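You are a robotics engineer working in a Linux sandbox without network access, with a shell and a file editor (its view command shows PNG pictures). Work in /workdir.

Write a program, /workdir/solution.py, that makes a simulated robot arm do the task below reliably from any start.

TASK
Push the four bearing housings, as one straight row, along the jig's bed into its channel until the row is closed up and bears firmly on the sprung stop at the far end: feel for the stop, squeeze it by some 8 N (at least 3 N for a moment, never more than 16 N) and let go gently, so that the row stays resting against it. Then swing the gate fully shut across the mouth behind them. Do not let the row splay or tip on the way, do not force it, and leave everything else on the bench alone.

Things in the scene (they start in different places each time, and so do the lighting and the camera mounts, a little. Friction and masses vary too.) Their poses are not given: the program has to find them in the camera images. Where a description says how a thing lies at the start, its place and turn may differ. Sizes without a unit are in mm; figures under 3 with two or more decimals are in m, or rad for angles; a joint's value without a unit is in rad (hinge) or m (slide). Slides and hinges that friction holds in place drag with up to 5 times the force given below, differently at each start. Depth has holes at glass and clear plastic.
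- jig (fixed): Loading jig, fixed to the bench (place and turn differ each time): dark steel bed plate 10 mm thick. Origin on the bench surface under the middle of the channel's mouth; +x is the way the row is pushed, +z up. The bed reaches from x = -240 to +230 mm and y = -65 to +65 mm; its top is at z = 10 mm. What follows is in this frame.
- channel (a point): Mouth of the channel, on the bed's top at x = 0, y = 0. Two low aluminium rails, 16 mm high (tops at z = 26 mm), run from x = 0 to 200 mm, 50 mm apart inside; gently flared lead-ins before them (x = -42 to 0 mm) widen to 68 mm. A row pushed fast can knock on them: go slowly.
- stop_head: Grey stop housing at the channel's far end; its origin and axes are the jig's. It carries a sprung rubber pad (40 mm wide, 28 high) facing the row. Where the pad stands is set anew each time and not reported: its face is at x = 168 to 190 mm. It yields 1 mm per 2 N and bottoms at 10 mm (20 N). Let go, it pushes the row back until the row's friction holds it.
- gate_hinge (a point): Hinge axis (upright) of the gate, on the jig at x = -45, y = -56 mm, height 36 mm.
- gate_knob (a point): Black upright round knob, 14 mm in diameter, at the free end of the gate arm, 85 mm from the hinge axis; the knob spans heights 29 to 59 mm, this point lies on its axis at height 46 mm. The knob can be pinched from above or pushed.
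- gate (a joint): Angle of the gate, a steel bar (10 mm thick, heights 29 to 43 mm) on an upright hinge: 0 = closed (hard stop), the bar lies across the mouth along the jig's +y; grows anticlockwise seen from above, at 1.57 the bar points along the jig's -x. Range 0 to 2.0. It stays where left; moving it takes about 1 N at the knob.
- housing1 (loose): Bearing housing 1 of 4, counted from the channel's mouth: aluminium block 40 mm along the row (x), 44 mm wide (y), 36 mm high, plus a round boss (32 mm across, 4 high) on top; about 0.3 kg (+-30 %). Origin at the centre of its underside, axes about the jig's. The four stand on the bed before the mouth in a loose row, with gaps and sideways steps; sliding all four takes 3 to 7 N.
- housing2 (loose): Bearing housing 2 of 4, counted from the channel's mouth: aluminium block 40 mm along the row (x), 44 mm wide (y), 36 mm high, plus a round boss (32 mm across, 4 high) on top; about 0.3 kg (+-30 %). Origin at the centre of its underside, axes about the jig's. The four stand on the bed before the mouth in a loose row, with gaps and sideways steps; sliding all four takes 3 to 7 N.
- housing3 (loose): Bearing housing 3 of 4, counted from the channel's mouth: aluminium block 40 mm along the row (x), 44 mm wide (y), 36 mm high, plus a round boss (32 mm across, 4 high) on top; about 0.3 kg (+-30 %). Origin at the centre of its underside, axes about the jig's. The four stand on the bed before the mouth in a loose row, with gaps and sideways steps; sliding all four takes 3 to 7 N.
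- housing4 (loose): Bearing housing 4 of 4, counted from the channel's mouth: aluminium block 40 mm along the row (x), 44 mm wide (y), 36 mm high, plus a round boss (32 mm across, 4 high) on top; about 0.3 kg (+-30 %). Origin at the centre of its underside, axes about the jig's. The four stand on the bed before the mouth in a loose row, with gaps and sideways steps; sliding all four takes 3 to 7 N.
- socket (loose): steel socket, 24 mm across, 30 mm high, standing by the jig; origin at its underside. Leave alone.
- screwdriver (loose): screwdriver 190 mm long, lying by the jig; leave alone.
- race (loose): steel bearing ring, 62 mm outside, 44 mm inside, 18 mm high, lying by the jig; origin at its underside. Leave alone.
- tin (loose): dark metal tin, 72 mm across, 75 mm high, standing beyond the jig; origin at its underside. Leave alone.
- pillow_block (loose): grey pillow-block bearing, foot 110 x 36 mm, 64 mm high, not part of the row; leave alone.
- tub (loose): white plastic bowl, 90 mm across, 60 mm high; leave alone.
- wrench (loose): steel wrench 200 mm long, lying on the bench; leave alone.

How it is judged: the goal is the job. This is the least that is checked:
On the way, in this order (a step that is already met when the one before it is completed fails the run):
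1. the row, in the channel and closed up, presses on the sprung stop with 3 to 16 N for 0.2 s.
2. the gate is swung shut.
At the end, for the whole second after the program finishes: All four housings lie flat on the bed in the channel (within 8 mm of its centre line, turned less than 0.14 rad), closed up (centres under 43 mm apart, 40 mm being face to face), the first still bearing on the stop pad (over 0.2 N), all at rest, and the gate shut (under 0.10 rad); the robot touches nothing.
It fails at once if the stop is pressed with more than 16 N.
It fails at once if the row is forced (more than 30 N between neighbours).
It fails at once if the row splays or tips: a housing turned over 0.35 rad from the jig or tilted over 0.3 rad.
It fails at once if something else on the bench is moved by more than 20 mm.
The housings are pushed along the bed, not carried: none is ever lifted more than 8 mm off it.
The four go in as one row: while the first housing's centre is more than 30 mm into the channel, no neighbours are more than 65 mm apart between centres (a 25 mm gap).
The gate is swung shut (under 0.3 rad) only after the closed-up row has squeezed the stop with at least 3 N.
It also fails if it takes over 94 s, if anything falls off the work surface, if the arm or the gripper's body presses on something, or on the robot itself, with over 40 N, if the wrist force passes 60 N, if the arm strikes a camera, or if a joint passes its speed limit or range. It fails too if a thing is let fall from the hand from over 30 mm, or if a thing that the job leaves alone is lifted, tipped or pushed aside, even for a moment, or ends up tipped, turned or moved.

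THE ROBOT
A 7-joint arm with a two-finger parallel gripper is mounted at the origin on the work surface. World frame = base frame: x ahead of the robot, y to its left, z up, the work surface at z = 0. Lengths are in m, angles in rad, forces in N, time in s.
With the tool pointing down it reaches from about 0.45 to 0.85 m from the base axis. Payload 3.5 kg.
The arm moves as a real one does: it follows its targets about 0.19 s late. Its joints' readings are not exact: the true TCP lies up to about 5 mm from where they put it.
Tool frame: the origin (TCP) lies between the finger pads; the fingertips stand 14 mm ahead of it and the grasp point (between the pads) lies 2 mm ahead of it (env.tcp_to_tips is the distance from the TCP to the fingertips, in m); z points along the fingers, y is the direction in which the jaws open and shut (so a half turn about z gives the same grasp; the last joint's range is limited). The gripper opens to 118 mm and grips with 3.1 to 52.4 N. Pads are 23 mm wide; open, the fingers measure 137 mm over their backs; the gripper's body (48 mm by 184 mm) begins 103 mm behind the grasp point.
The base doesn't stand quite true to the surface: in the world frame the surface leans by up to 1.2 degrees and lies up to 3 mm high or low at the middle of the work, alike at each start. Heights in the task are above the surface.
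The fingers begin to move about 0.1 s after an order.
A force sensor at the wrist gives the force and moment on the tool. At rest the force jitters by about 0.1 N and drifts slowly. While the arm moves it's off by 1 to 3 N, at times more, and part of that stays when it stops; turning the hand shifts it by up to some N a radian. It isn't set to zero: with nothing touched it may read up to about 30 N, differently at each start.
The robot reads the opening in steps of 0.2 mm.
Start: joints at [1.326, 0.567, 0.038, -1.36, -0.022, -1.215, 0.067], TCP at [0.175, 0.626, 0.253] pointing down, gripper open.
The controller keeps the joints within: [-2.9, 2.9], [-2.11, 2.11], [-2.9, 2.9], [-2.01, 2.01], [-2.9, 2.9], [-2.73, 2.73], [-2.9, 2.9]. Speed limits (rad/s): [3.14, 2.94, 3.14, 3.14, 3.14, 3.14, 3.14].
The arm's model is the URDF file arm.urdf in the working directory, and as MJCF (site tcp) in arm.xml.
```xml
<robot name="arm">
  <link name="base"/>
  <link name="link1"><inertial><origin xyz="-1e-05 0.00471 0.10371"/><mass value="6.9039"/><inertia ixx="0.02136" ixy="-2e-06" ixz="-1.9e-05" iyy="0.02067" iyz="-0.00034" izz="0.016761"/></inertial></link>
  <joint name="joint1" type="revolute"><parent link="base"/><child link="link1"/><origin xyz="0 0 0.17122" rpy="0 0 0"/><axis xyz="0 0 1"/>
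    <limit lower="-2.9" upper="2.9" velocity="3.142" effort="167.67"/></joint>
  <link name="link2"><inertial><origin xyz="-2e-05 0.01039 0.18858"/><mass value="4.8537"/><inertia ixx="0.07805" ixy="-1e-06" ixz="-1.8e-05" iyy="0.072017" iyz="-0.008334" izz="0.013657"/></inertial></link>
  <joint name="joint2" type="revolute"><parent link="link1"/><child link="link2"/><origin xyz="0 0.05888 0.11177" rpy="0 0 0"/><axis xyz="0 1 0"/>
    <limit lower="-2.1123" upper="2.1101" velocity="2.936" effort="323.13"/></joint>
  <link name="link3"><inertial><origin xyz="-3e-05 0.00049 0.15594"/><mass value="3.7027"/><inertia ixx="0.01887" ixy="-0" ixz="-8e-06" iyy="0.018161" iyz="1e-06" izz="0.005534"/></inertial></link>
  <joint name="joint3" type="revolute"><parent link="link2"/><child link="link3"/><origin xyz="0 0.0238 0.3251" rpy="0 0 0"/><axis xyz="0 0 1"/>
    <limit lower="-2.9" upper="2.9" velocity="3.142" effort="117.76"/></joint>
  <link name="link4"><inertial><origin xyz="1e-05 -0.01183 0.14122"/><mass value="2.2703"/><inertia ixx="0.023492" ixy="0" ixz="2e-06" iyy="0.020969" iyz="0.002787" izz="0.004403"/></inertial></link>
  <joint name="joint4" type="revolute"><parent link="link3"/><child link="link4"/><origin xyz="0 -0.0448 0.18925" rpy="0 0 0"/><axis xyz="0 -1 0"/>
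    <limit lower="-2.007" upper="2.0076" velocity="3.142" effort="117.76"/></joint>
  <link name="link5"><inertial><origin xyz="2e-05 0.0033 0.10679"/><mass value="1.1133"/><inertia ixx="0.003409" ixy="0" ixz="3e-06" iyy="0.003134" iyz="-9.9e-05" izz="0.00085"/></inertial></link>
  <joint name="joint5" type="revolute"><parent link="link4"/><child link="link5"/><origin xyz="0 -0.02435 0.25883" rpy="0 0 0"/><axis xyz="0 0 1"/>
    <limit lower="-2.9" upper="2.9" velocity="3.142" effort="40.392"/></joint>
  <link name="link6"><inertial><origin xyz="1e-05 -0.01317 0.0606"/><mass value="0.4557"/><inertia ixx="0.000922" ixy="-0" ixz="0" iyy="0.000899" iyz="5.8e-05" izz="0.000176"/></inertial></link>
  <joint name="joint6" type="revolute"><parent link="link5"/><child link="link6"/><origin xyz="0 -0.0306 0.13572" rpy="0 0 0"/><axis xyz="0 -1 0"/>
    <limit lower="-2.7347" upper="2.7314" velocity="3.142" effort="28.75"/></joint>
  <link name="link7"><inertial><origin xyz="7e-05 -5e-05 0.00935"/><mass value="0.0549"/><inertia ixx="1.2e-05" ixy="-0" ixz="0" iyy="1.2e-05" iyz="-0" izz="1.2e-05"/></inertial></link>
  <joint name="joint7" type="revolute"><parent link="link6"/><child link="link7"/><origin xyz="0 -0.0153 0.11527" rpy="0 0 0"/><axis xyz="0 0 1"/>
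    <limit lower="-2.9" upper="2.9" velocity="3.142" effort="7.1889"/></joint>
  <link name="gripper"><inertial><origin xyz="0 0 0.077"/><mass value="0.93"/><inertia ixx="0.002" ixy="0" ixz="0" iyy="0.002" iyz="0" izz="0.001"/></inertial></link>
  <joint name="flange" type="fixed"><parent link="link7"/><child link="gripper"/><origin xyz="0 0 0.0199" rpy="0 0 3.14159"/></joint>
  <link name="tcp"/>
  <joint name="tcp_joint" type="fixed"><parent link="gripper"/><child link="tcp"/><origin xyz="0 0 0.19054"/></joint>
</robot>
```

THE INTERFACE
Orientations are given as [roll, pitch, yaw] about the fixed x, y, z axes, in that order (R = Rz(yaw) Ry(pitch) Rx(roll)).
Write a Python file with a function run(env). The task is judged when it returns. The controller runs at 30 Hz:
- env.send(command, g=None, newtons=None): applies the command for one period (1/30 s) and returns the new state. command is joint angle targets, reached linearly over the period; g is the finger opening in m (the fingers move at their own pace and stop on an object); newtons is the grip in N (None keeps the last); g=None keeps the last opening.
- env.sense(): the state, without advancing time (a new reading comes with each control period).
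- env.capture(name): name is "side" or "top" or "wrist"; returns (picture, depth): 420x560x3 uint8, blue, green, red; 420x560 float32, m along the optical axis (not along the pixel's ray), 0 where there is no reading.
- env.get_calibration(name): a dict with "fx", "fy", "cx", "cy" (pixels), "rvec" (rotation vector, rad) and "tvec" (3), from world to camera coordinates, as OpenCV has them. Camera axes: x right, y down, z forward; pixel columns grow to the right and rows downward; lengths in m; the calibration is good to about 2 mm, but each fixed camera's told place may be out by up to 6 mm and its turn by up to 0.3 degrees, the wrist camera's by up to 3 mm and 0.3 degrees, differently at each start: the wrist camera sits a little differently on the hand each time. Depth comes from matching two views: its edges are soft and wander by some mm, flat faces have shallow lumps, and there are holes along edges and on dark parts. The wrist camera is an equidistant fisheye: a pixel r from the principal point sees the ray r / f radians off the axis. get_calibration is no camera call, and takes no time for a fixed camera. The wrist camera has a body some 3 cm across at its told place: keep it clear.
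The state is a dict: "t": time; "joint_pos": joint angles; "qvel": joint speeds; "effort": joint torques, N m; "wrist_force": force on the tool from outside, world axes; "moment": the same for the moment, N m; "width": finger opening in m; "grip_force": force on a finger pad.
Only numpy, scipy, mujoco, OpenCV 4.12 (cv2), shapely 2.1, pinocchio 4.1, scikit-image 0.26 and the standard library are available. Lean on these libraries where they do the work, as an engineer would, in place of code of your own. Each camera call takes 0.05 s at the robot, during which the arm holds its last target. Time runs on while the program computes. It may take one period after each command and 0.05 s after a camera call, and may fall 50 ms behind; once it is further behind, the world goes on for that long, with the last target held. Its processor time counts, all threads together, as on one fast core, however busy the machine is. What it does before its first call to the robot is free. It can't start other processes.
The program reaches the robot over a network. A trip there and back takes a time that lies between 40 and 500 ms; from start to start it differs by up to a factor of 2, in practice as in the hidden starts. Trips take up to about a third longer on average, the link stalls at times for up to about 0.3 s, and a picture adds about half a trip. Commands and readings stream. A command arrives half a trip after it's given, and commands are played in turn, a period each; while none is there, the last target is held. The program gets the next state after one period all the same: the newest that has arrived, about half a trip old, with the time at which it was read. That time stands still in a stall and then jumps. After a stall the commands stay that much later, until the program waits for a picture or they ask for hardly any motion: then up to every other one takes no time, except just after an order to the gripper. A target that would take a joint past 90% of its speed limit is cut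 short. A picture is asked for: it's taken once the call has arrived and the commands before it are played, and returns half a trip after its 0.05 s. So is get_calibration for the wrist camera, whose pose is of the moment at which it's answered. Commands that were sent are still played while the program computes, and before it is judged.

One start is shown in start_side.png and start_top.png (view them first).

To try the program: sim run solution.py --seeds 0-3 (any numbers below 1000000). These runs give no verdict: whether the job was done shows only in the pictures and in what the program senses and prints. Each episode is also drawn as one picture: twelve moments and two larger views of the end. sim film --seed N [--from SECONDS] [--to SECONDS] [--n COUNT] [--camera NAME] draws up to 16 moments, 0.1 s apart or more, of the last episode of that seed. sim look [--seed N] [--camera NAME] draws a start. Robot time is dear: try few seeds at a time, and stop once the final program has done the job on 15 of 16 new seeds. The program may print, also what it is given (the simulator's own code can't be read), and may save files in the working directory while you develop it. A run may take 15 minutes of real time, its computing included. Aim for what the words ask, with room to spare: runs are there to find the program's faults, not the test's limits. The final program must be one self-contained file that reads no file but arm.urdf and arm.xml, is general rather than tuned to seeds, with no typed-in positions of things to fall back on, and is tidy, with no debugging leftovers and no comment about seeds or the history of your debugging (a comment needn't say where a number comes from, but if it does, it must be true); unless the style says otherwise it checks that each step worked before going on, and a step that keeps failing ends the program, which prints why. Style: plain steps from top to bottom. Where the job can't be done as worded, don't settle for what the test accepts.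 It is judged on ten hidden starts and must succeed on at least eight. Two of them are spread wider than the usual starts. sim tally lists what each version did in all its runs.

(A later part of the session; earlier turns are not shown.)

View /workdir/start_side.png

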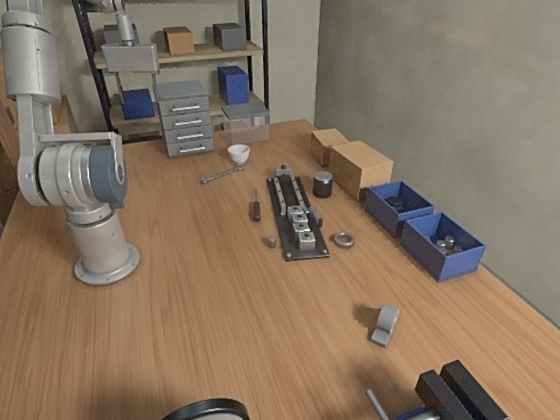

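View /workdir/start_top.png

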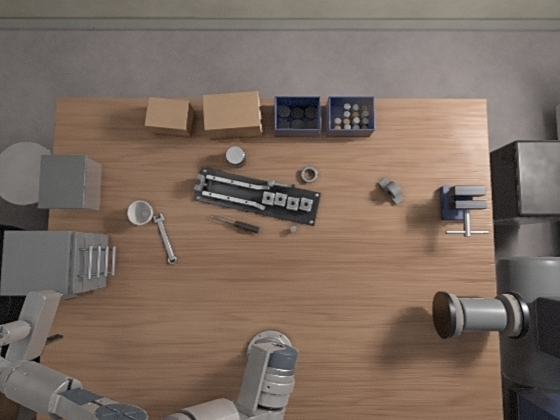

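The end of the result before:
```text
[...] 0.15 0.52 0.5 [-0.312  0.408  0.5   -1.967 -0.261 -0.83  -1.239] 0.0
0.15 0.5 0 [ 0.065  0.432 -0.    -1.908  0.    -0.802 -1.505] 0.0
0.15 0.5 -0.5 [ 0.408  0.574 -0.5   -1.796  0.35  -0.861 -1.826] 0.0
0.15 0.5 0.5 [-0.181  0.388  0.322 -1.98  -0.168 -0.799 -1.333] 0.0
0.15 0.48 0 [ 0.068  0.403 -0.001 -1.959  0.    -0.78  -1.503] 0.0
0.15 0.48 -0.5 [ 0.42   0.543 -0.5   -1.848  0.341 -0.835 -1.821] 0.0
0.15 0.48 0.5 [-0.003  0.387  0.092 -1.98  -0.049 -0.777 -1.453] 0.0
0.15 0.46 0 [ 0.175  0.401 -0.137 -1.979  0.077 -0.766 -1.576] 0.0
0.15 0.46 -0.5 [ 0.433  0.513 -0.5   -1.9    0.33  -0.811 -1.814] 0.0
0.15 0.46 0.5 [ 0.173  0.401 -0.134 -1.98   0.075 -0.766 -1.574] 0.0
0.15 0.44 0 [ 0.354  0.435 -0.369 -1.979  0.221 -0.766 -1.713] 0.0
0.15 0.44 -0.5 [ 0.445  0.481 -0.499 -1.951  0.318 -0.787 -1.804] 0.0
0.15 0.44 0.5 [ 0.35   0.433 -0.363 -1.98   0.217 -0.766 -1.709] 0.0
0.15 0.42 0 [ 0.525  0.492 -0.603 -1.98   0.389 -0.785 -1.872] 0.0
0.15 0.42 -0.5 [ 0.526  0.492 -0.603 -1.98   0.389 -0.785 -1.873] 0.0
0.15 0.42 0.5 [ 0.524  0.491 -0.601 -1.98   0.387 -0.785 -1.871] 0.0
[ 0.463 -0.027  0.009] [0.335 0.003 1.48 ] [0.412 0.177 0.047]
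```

```bash
cd /workdir; cat > base.py <<'E'
import cv2
import mujoco
import numpy as np
from scipy.spatial.transform import Rotation

DT = 1 / 30
LIMITS = np.array([2.9, 2.11, 2.9, 2.01, 2.9, 2.73, 2.9]) - 0.03
class Failed(Exception): pass
def rot_z(a): return Rotation.from_euler("z", a).as_matrix()
def down(yaw): return Rotation.from_euler("xyz", [np.pi, 0, yaw]).as_matrix()
def ease(s): return s**3 * (10 - 15 * s + 6 * s * s)
class Kin:
    def __init__(self):
        self.m = mujoco.MjModel.from_xml_path("arm.xml"); self.d = mujoco.MjData(self.m)
    def fk(self,q):
        self.d.qpos[:]=q; mujoco.mj_kinematics(self.m,self.d)
        return self.d.site_xpos[0].copy(), self.d.site_xmat[0].reshape(3,3).copy()
    def ik(self,p,R,q):
        q=q.copy(); J=np.zeros((6,7)); free=[0,1,3,4,5,6]
        for _ in range(60):
            p0,R0=self.fk(q)
            e=np.r_[p-p0,cv2.Rodrigues(R@R0.T)[0].ravel()]
            if np.abs(e).max()<1e-6: return q
            mujoco.mj_comPos(self.m,self.d); mujoco.mj_jacSite(self.m,self.d,J[:3],J[3:],0)
            s=np.linalg.solve(J[:,free],e); q[free]+=s*min(1,.3/np.abs(s).max())
        raise Failed('ik')
def cloud(dp,c):
    v,u=np.mgrid[:420,:560]; Rc=cv2.Rodrigues(c['rvec'])[0]
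    return (np.dstack([(u-c['cx'])/c['fx']*dp,(v-c['cy'])/c['fy']*dp,dp])-c['tvec'])@Rc
def coarse(im,dp,c):
    Rc=cv2.Rodrigues(c['rvec'])[0]; s=.004
    X,Y=np.meshgrid(np.arange(.1,1.0,s),np.arange(-.6,.6,s))
    P=np.dstack([X,Y,X*0+.015])@Rc.T+c['tvec']
    u=(P[...,0]/P[...,2]*c['fx']+c['cx']).astype('f');v=(P[...,1]/P[...,2]*c['fy']+c['cy']).astype('f')
    o=cv2.remap(im,u,v,cv2.INTER_LINEAR).astype('f')
    grey=np.clip(1-(o[...,2]-o[...,0])/(o.sum(2)+1)/.12,0,1)
    best=(-1,)
    g=np.arange(-68,69)*s; a,b=np.meshgrid(g,g)
    for yaw in np.arange(0,np.pi,.03):
        x=a*np.cos(yaw)+b*np.sin(yaw);y=-a*np.sin(yaw)+b*np.cos(yaw)
        bed=(abs(x)<.235)&(abs(y)<.065);rim=(abs(x)<.255)&(abs(y)<.085)&~bed
        r=cv2.matchTemplate(grey,(bed/bed.sum()-rim/rim.sum()).astype('f'),cv2.TM_CCORR)
        _,sc,_,(i,j)=cv2.minMaxLoc(r)
        if sc>best[0]: best=(sc,X[j+68,i+68],Y[j+68,i+68],yaw)
    return best
E
cat > probe1.py <<'E'
exec(open('base.py').read())
import pickle,os,time
def run(env):
    K=Kin(); q=env.sense()['joint_pos'].copy(); out={}
    im,dp=env.capture('top');c=env.get_calibration('top');out['top']=(im,dp,c)
    sc,x,y,yaw=coarse(im,dp,c);print(sc,x,y,yaw);out['coarse']=(x,y,yaw)
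    log=[]
    def send(qq,g=None):
        s=env.send(qq,g);log.append((qq,s))
    def mj(q1,T,g=None):
        nonlocal q
        n=int(T*30)
        for i in range(1,n+1): send(q+(q1-q)*ease(i/n),g)
        q=q1
    def snap(name):
        for i in range(12): send(q)
        im,dp=env.capture('wrist');c=env.get_calibration('wrist');out[name]=(im,dp,c,env.sense(),q);print(name,env.sense()['t'],q.round(2))
    p,R=K.fk(q); mj(K.ik(p+[0,0,.12],R,q),1.2)
    J=lambda a,b,z:np.array([x,y,0])+rot_z(yaw)@[a,b,z]
    q0=np.array([.4,.5,-.6,-1.8,.4,-.8,0])
    mj(K.ik(J(0,0,.33),down(yaw-np.pi/2),q0),2.5)
    mj(K.ik(J(0,0.02,.16),down(yaw-np.pi/2),q),1.5);snap('mid')
    mj(K.ik(J(-.11,0.02,.11),down(yaw-np.pi/2),q),1.2);snap('row')
    mj(K.ik(J(-.06,0.0,.11),down(yaw-np.pi),q),1.5,.014);snap('row2')
    mj(K.ik(J(.21,0.0,.12),down(yaw-np.pi),q),2,.0);snap('stop2')
    im,dp=env.capture('side');out['side']=(im,dp,env.get_calibration('side'))
    out['log']=log
    pickle.dump(out,open('d/p1_%d_%d.pkl'%(x*1000,yaw*100),'wb'))
E
python3 -c "
exec(open('base.py').read())
import pickle,time
o=pickle.load(open('d/p0.pkl','rb'));t=time.time();print(coarse(*o['top']),time.time()-t)"
sim run probe1.py --seeds 1-2; ls d pics
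```

```text
(0.8467740416526794, np.float64(0.4640000000000003), np.float64(-0.02799999999999947), np.float64(1.8299999999999998)) 0.20276975631713867
seed 1: ran (14.14 s, 0.21 s of it while the program computed)
  peaks (forces smoothed over 0.04 s; joint_speed as a share of its limit): {'wrist_N': 18.24, 'joint_speed': 0.64}
  printed:
    0.8467740416526794 0.4640000000000003 -0.02799999999999947 1.8299999999999998
    mid 6.1333 [ 0.43  0.51 -0.6  -1.91  0.38 -0.84 -0.63]
    row 7.9583 [ 0.18  0.67 -0.6  -1.82  0.51 -0.81 -0.94]
    row2 10.0583 [ 0.29  0.67 -0.6  -1.84  0.51 -0.8   0.73]
    stop2 12.6833 [ 0.9   0.59 -0.6  -1.94  0.47 -0.76  1.34]
seed 2: ran (14.2 s, 0.2 s of it while the program computed)
  peaks (forces smoothed over 0.04 s; joint_speed as a share of its limit): {'wrist_N': 18.23, 'joint_speed': 0.63}
  printed:
    0.8423666954040527 0.5320000000000004 0.07200000000000062 1.3499999999999999
    mid 6.225 [ 0.6   0.63 -0.6  -1.72  0.43 -0.93  0.05]
    row 8.0333 [ 0.4   0.67 -0.6  -1.83  0.51 -0.8  -0.24]
    row2 10.1333 [ 0.47  0.71 -0.6  -1.75  0.52 -0.84  1.42]
    stop2 12.7333 [ 0.81  0.87 -0.6  -1.39  0.52 -1.04  1.9 ]
seed 1 drawn, picture: /workdir/pics/film_3_1.png
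seed 2 drawn, picture: /workdir/pics/film_3_2.png
2 run
d:
p0.pkl
p1_464_182.pkl
p1_532_135.pkl

pics:
film_3_1.png
film_3_2.png
look_1.png
look_2.png
look_3.png
look_4.png
look_5.png
look_6.png
look_7.png
```

```bash
cd /workdir; cat > a2.py <<'E'
exec(open('base.py').read())
import pickle,glob
np.set_printoptions(precision=4,suppress=True)
K=Kin()
for k,f in enumerate(sorted(glob.glob('d/p1_*'))):
    o=pickle.load(open(f,'rb'));ims=[]
    for n in ['mid','row','row2','stop2']:
        im,dp,c,s,q=o[n];ims.append(im)
        p,R=K.fk(s['joint_pos']);Rc=cv2.Rodrigues(c['rvec'])[0];pc=-Rc.T@c['tvec']
        print(n,R.T@(pc-p),cv2.Rodrigues(R.T@Rc.T)[0].ravel(),p-K.fk(q)[0],s['wrist_force'],s['width'])
    cv2.imwrite(f'm{k}.png',cv2.resize(np.vstack([np.hstack(ims[:2]),np.hstack(ims[2:])]),None,fx=1.5,fy=1.5,interpolation=cv2.INTER_CUBIC))
E
python3 a2.py
```

View /workdir/m0.png

View /workdir/m1.png

View /workdir/pics/film_3_1.png

```text
mid [ 0.0711 -0.0151 -0.17  ] [-0.1888 -0.1867  1.5635] [0.0001 0.0001 0.0001] [  1.8919  -8.3771 -21.176 ] 0.117872
row [ 0.0711 -0.0151 -0.17  ] [-0.1888 -0.1866  1.5634] [0.     0.0004 0.0001] [  1.945   -8.5278 -21.3139] 0.117872
row2 [ 0.0711 -0.0151 -0.17  ] [-0.1889 -0.1867  1.5634] [ 0.0006 -0.     -0.0001] [  1.7207  -8.0591 -21.3028] 0.013992000000000001
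stop2 [ 0.0711 -0.0151 -0.17  ] [-0.1888 -0.1867  1.5634] [ 0.0002 -0.0006  0.0002] [  1.6626  -8.0519 -20.9887] 0.000424
mid [ 0.0711 -0.0151 -0.17  ] [-0.1888 -0.1868  1.5634] [0.0001 0.     0.0001] [  0.4798  -3.7064 -29.449 ] 0.117872
row [ 0.0711 -0.0151 -0.17  ] [-0.1889 -0.1867  1.5633] [0.0001 0.0002 0.0001] [  0.479   -3.7285 -29.5208] 0.117872
row2 [ 0.0711 -0.0151 -0.17  ] [-0.1888 -0.1867  1.5634] [-0.0003 -0.0005 -0.0002] [  0.4095  -3.8557 -29.8035] 0.013992000000000001
stop2 [ 0.0711 -0.0151 -0.17  ] [-0.1889 -0.1867  1.5634] [ 0.     -0.0001  0.    ] [  0.3888  -3.8937 -29.6947] 0.000424
```

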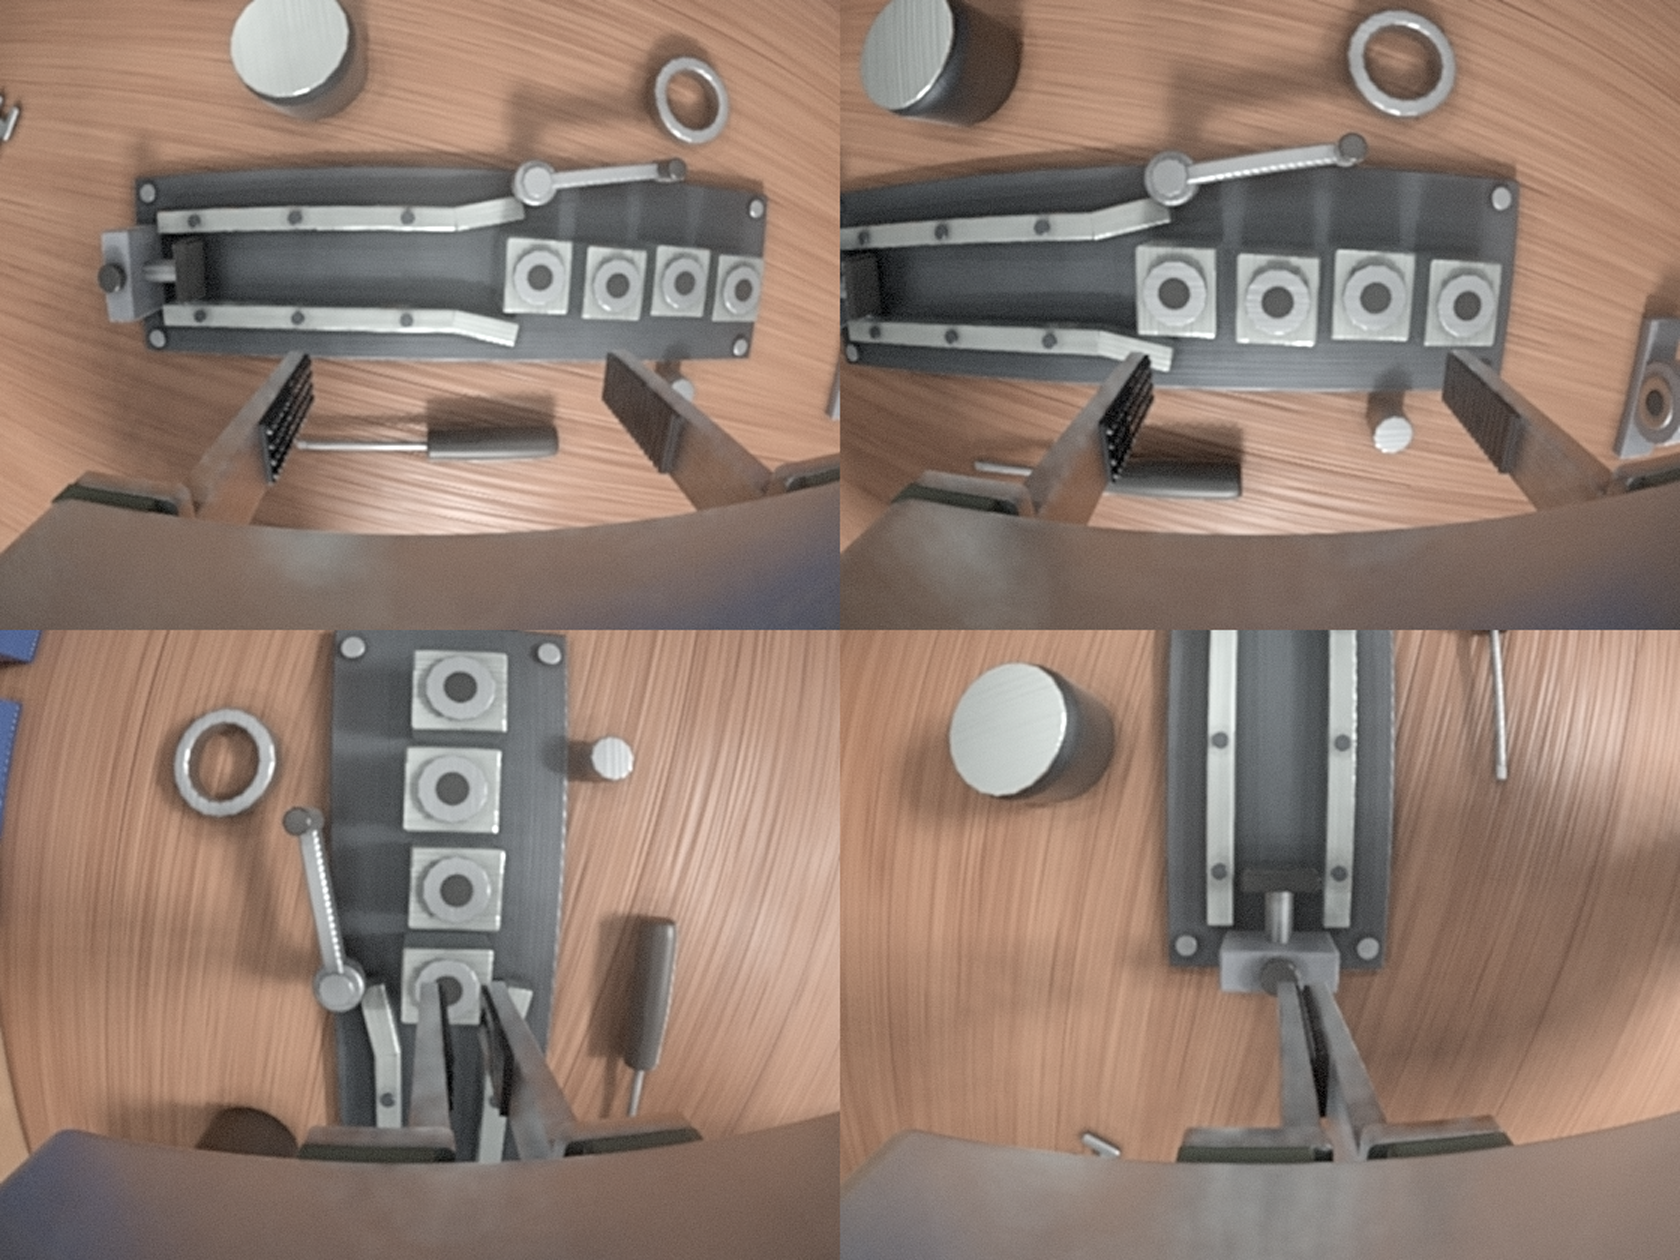

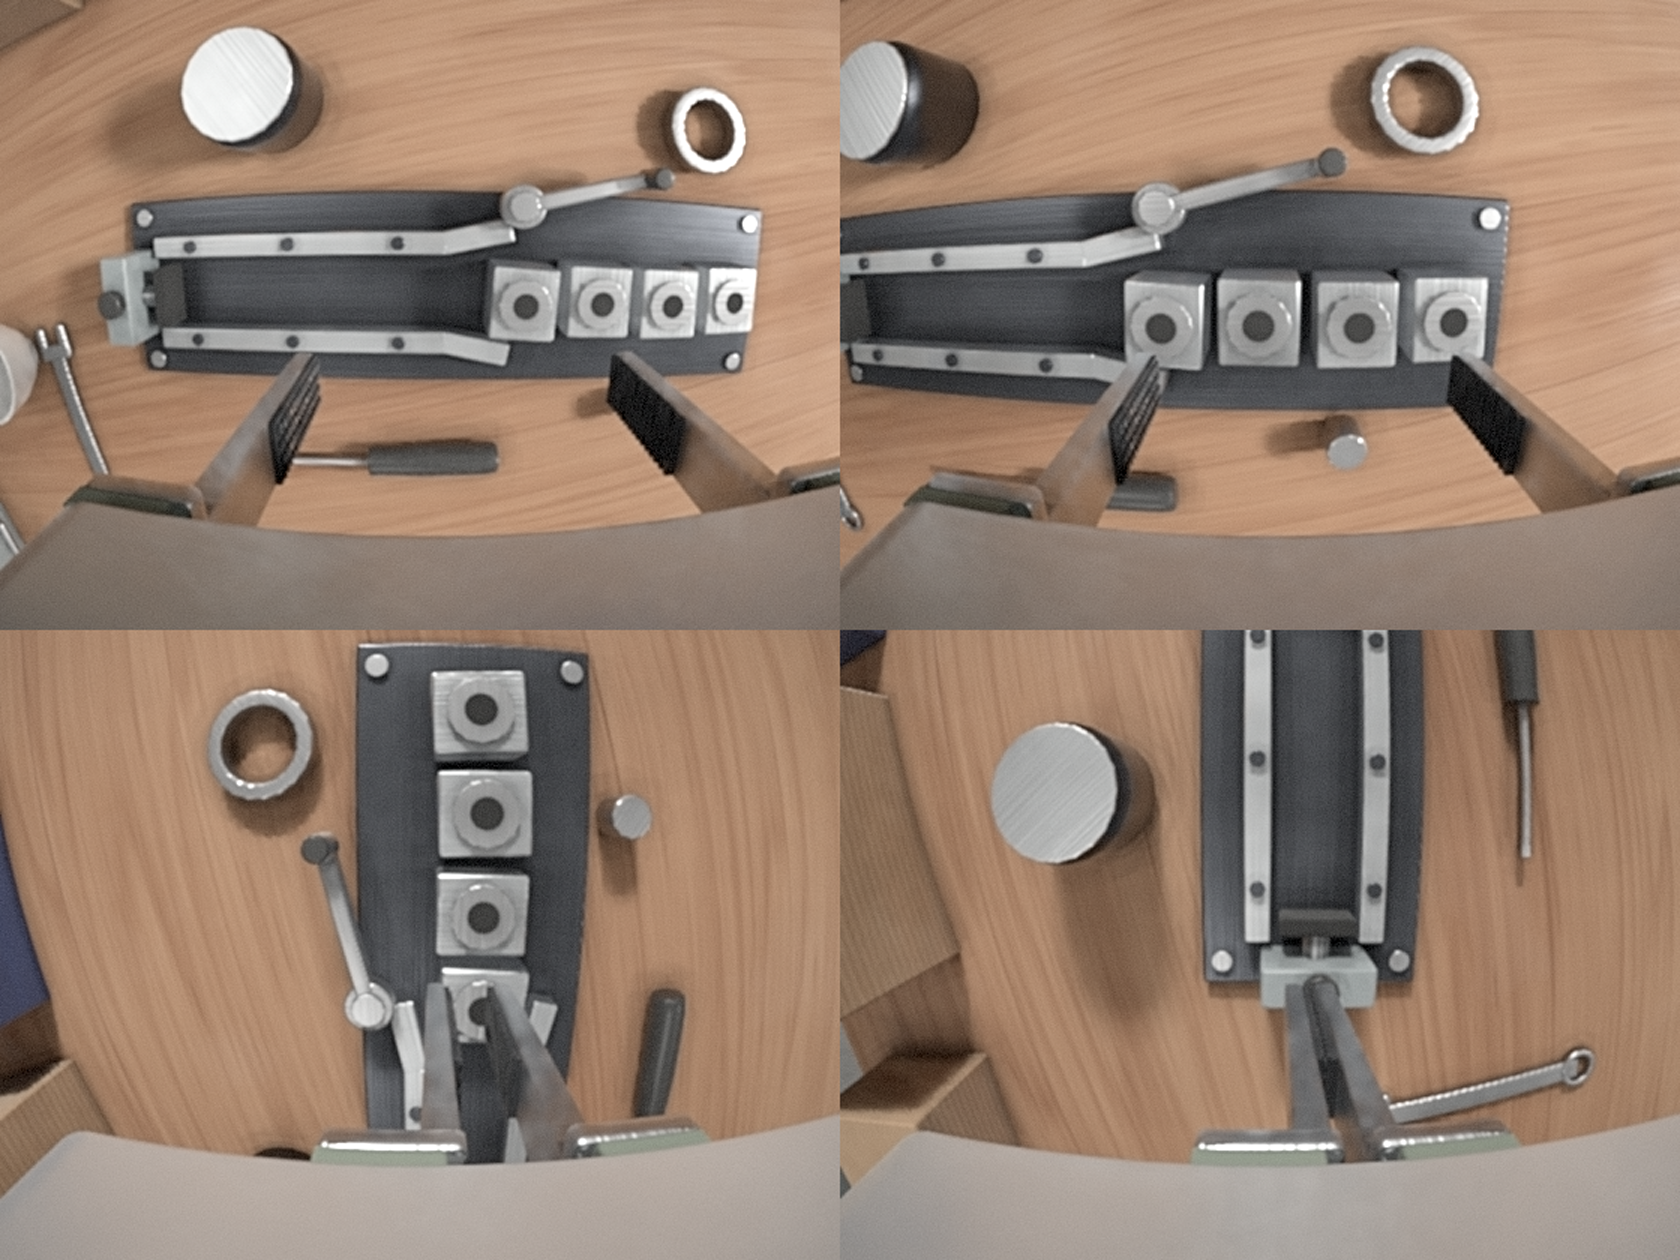

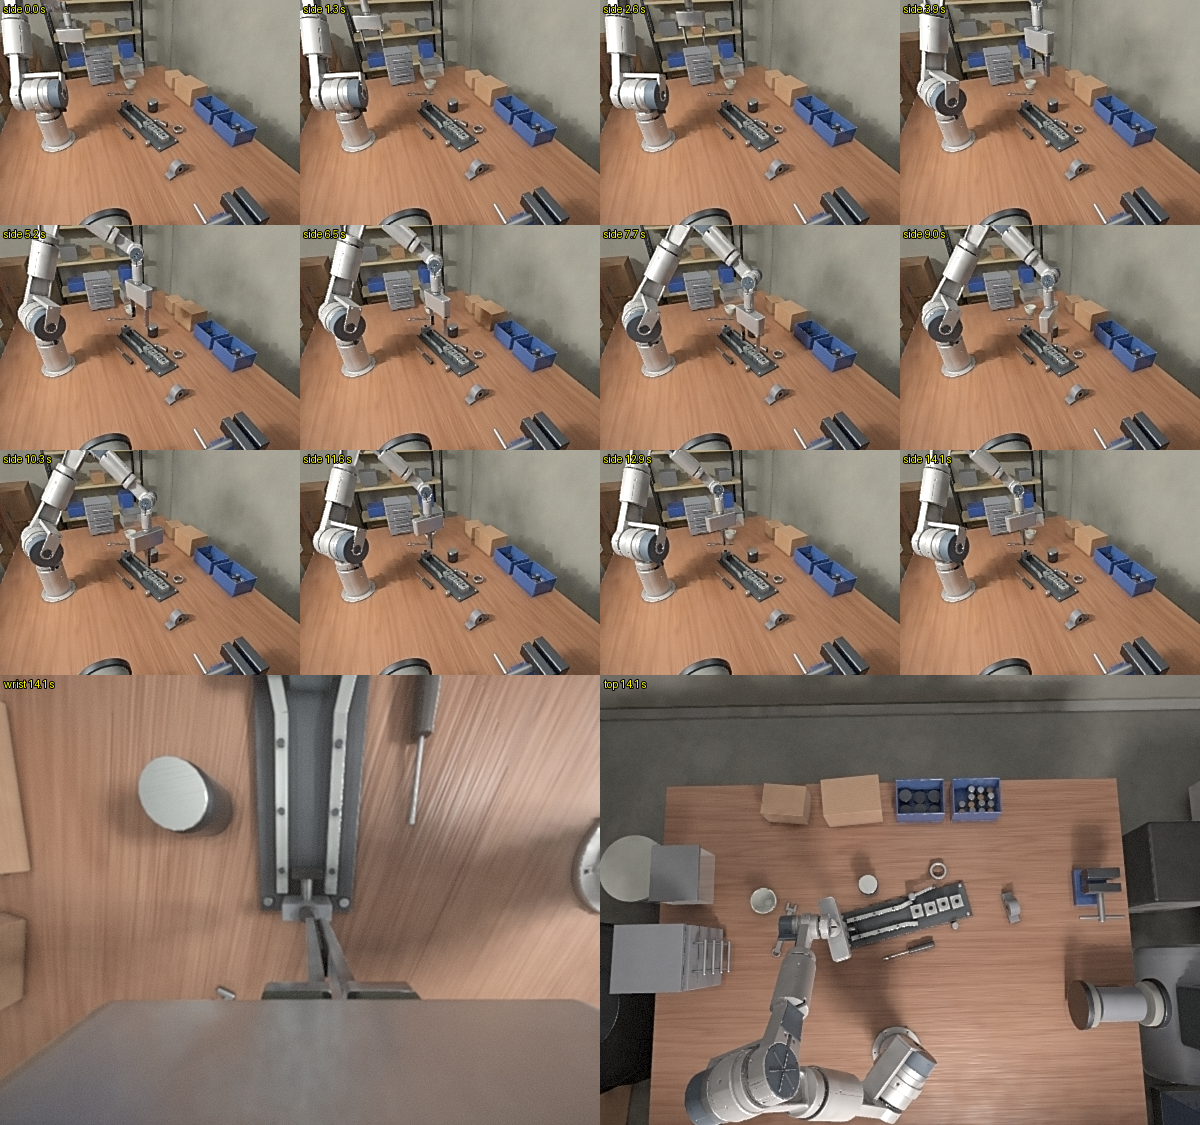

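```bash
cd /workdir; cat > vis.py <<'E'
exec(open('base.py').read())
def wcloud(dp,c):
    v,u=np.mgrid[:420,:560]; Rc=cv2.Rodrigues(c['rvec'])[0]
    a=(u-c['cx'])/c['fx'];b=(v-c['cy'])/c['fy'];r=np.hypot(a,b)+1e-9;k=np.tan(r)/r
    return (np.dstack([a*k*dp,b*k*dp,dp])-c['tvec'])@Rc
def wproj(P,c):
    P=P@cv2.Rodrigues(c['rvec'])[0].T+c['tvec'];r=np.hypot(P[...,0],P[...,1])+1e-9;k=np.arctan2(r,P[...,2])/r
    return (P[...,0]*k*c['fx']+c['cx']).astype('f'),(P[...,1]*k*c['fy']+c['cy']).astype('f')
def plane(P):
    A=np.c_[P[:,:2],np.ones(len(P))];keep=np.ones(len(P),bool)
    for t in [.015,.008,.004,.003]:
        k=np.linalg.lstsq(A[keep],P[keep,2],rcond=None)[0];keep=abs(A@k-P[:,2])<t
    return k,(A@k-P[:,2])[keep].std()
E
cat > a3.py <<'E'
exec(open('vis.py').read())
import pickle,glob
np.set_printoptions(precision=4,suppress=True)
K=Kin()
for k,f in enumerate(sorted(glob.glob('d/p1_*'))):
    o=pickle.load(open(f,'rb'));ims=[];x,y,yaw=o['coarse']
    for n in ['mid','row','row2','stop2']:
        im,dp,c,s,q=o[n];P=wcloud(dp,c)
        ok=(dp>0)&(abs(P[...,2])<.03)&(np.hypot(P[...,0]-x,P[...,1]-y)<.35)
        pl,sd=plane(P[ok]);print(n,pl,sd,pl@[x,y,1])
        nz=np.r_[-pl[:2],1];nz/=np.linalg.norm(nz);ex=np.array([np.cos(yaw),np.sin(yaw),0]);ex-=nz*(ex@nz);ex/=np.linalg.norm(ex);R=np.c_[ex,np.cross(nz,ex),nz];O=np.array([x,y,pl@[x,y,1]])
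        X,Y=np.meshgrid(np.arange(-.26,.26,.0005),np.arange(.07,-.11,-.0005))
        u,v=wproj(np.dstack([X,Y,X*0+.026])@R.T+O,c);a=cv2.remap(im,u,v,cv2.INTER_CUBIC)
        L=(P-O)@R;ok=dp>0
        H=np.zeros(X.shape,'f');i=((.07-L[ok][:,1])/.0005).astype(int);j=((L[ok][:,0]+.26)/.0005).astype(int);g=(i>=0)&(j>=0)&(i<H.shape[0])&(j<H.shape[1])&(L[ok][:,2]<.08)
        np.maximum.at(H,(i[g],j[g]),L[ok][g,2]);H=cv2.dilate(H,np.ones((3,3)))
        h=cv2.applyColorMap(np.clip(H/.07*255,0,255).astype(np.uint8),cv2.COLORMAP_TURBO)
        ims.append(np.hstack([a,h]))
        for nm,(x0,x1,y0,y1) in dict(bed=(.03,.13,-.012,.012),bed2=(-.2,-.08,.04,.055)).items():
            g=ok&(L[...,0]>x0)&(L[...,0]<x1)&(L[...,1]>y0)&(L[...,1]<y1)&(L[...,2]<.06)
            if g.any():print('  ',nm,np.median(L[g][:,2]))
    cv2.imwrite(f'm{k}.png',np.vstack(ims))
log=o['log']
for q,s in log[-220::6]: print(round(s['t'],2),s['wrist_force'],K.fk(s['joint_pos'])[0]-K.fk(q)[0])
E
python3 a3.py
```

View /workdir/m0.png

```text
mid [-0.009  -0.0129  0.0036] 0.0008325485720357943 -0.000201446498236692
   bed 0.00983329813775174
   bed2 0.0098151933715299
row [-0.0102 -0.0075  0.0051] 0.0009045648910683118 0.0005606315725727269
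   bed 0.009035292352836831
   bed2 0.009553366498924834
row2 [-0.0074 -0.0081  0.0034] 0.0007579370859482616 0.0002243847737489653
   bed 0.010132449515417995
   bed2 0.009923897452600729
stop2 [-0.0061 -0.0141  0.0026] 0.0007650668624558791 0.00016370385236895218
   bed 0.009942132078893145
mid [-0.0088 -0.0167  0.0014] 0.0008458433176077757 -0.004488043439568252
   bed 0.009871785646595292
   bed2 0.01054260358995656
row [-0.01   -0.0118  0.002 ] 0.000894588027809797 -0.004148129481381038
   bed 0.009407720268673939
   bed2 0.010141199176278693
row2 [-0.0102 -0.0104  0.0024] 0.0007648153601181626 -0.003825084317300678
   bed 0.023881338516484968
   bed2 0.010261337408199971
stop2 [-0.0095 -0.0152  0.0028] 0.0007909574080226706 -0.003334461044483698
   bed 0.010139833714108315
4.62 [  0.4474  -4.2225 -28.3767] [-0.0003 -0.0036  0.0317]
4.82 [  1.0054  -3.0369 -29.4527] [ 0.0026 -0.005   0.0465]
5.01 [  0.5238  -4.4165 -30.3622] [ 0.0071 -0.0042  0.0525]
5.22 [  0.6868  -3.995  -30.6861] [ 0.009  -0.0012  0.0419]
5.41 [ -0.2026  -3.0144 -30.0711] [ 0.0069 -0.0007  0.0254]
5.62 [  0.291   -3.8566 -29.7399] [ 0.0023 -0.0012  0.0076]
5.82 [  0.4474  -3.825  -29.7383] [ 0.0005 -0.0004  0.0014]
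6.02 [  0.333   -3.7565 -29.5387] [0.0002 0.     0.0004]
6.42 [  0.5614  -3.9273 -29.5798] [0.0004 0.0039 0.0019]
6.62 [  0.2916  -3.4922 -29.3959] [0.002  0.0218 0.0092]
6.83 [  1.2608  -3.3014 -29.1583] [0.0059 0.036  0.016 ]
7.02 [  0.9594  -3.5722 -29.6645] [0.0096 0.039  0.0174]
7.22 [  0.5187  -3.9376 -29.7009] [0.008  0.0259 0.0112]
7.42 [  0.1273  -4.7342 -30.0003] [0.0028 0.009  0.0037]
7.62 [  0.3944  -3.9257 -29.6495] [0.0005 0.0016 0.0006]
7.83 [  0.3365  -3.7048 -29.7355] [0.0002 0.0005 0.0002]
8.24 [  0.4177  -3.6799 -29.6565] [-0.0006 -0.0007  0.    ]
8.43 [  0.7549  -3.9559 -29.7401] [-0.004  -0.0051 -0.0003]
8.64 [  0.3166  -4.4674 -30.0087] [-0.0107 -0.0133 -0.0018]
8.83 [ -0.2226  -4.4862 -29.4063] [-0.0124 -0.0182 -0.002 ]
9.04 [  0.2382  -4.0096 -29.2905] [-0.0117 -0.0182 -0.0021]
9.23 [  0.8746  -3.059  -30.1722] [-0.0093 -0.0154 -0.0021]
9.44 [  1.0453  -3.606  -29.4935] [-0.0056 -0.0099 -0.0022]
9.62 [  0.2604  -3.7563 -29.8479] [-0.0036 -0.0066 -0.0022]
9.83 [  0.5296  -3.7039 -29.8106] [-0.0017 -0.0036 -0.0012]
10.23 [  0.2443  -3.8636 -29.7814] [-0.0003 -0.0005 -0.0001]
10.43 [  0.2615  -3.8704 -29.5449] [-0.0032 -0.0056 -0.0002]
10.63 [  0.2439  -3.9634 -30.3373] [-0.0098 -0.0186 -0.001 ]
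10.83 [ -0.0299  -4.6294 -29.4271] [-0.0157 -0.0348 -0.0017]
11.03 [  0.1279  -3.8805 -29.5722] [-0.0175 -0.0499 -0.0022]
11.23 [  0.3258  -4.0445 -29.6565] [-0.0143 -0.0594 -0.0024]
11.43 [  1.0479  -3.1321 -29.4105] [-0.008  -0.0593 -0.0022]
11.63 [  0.3441  -3.269  -30.2178] [-0.0024 -0.0488 -0.0018]
11.82 [  0.3654  -3.9379 -29.4777] [ 0.0002 -0.0324 -0.0013]
12.03 [  0.3907  -3.3734 -29.8898] [ 0.0004 -0.0137 -0.0007]
12.23 [  0.8869  -3.8216 -29.5562] [ 0.0001 -0.0027 -0.0001]
12.43 [  0.3427  -3.8679 -29.5618] [ 0.0001 -0.0006  0.0001]
```

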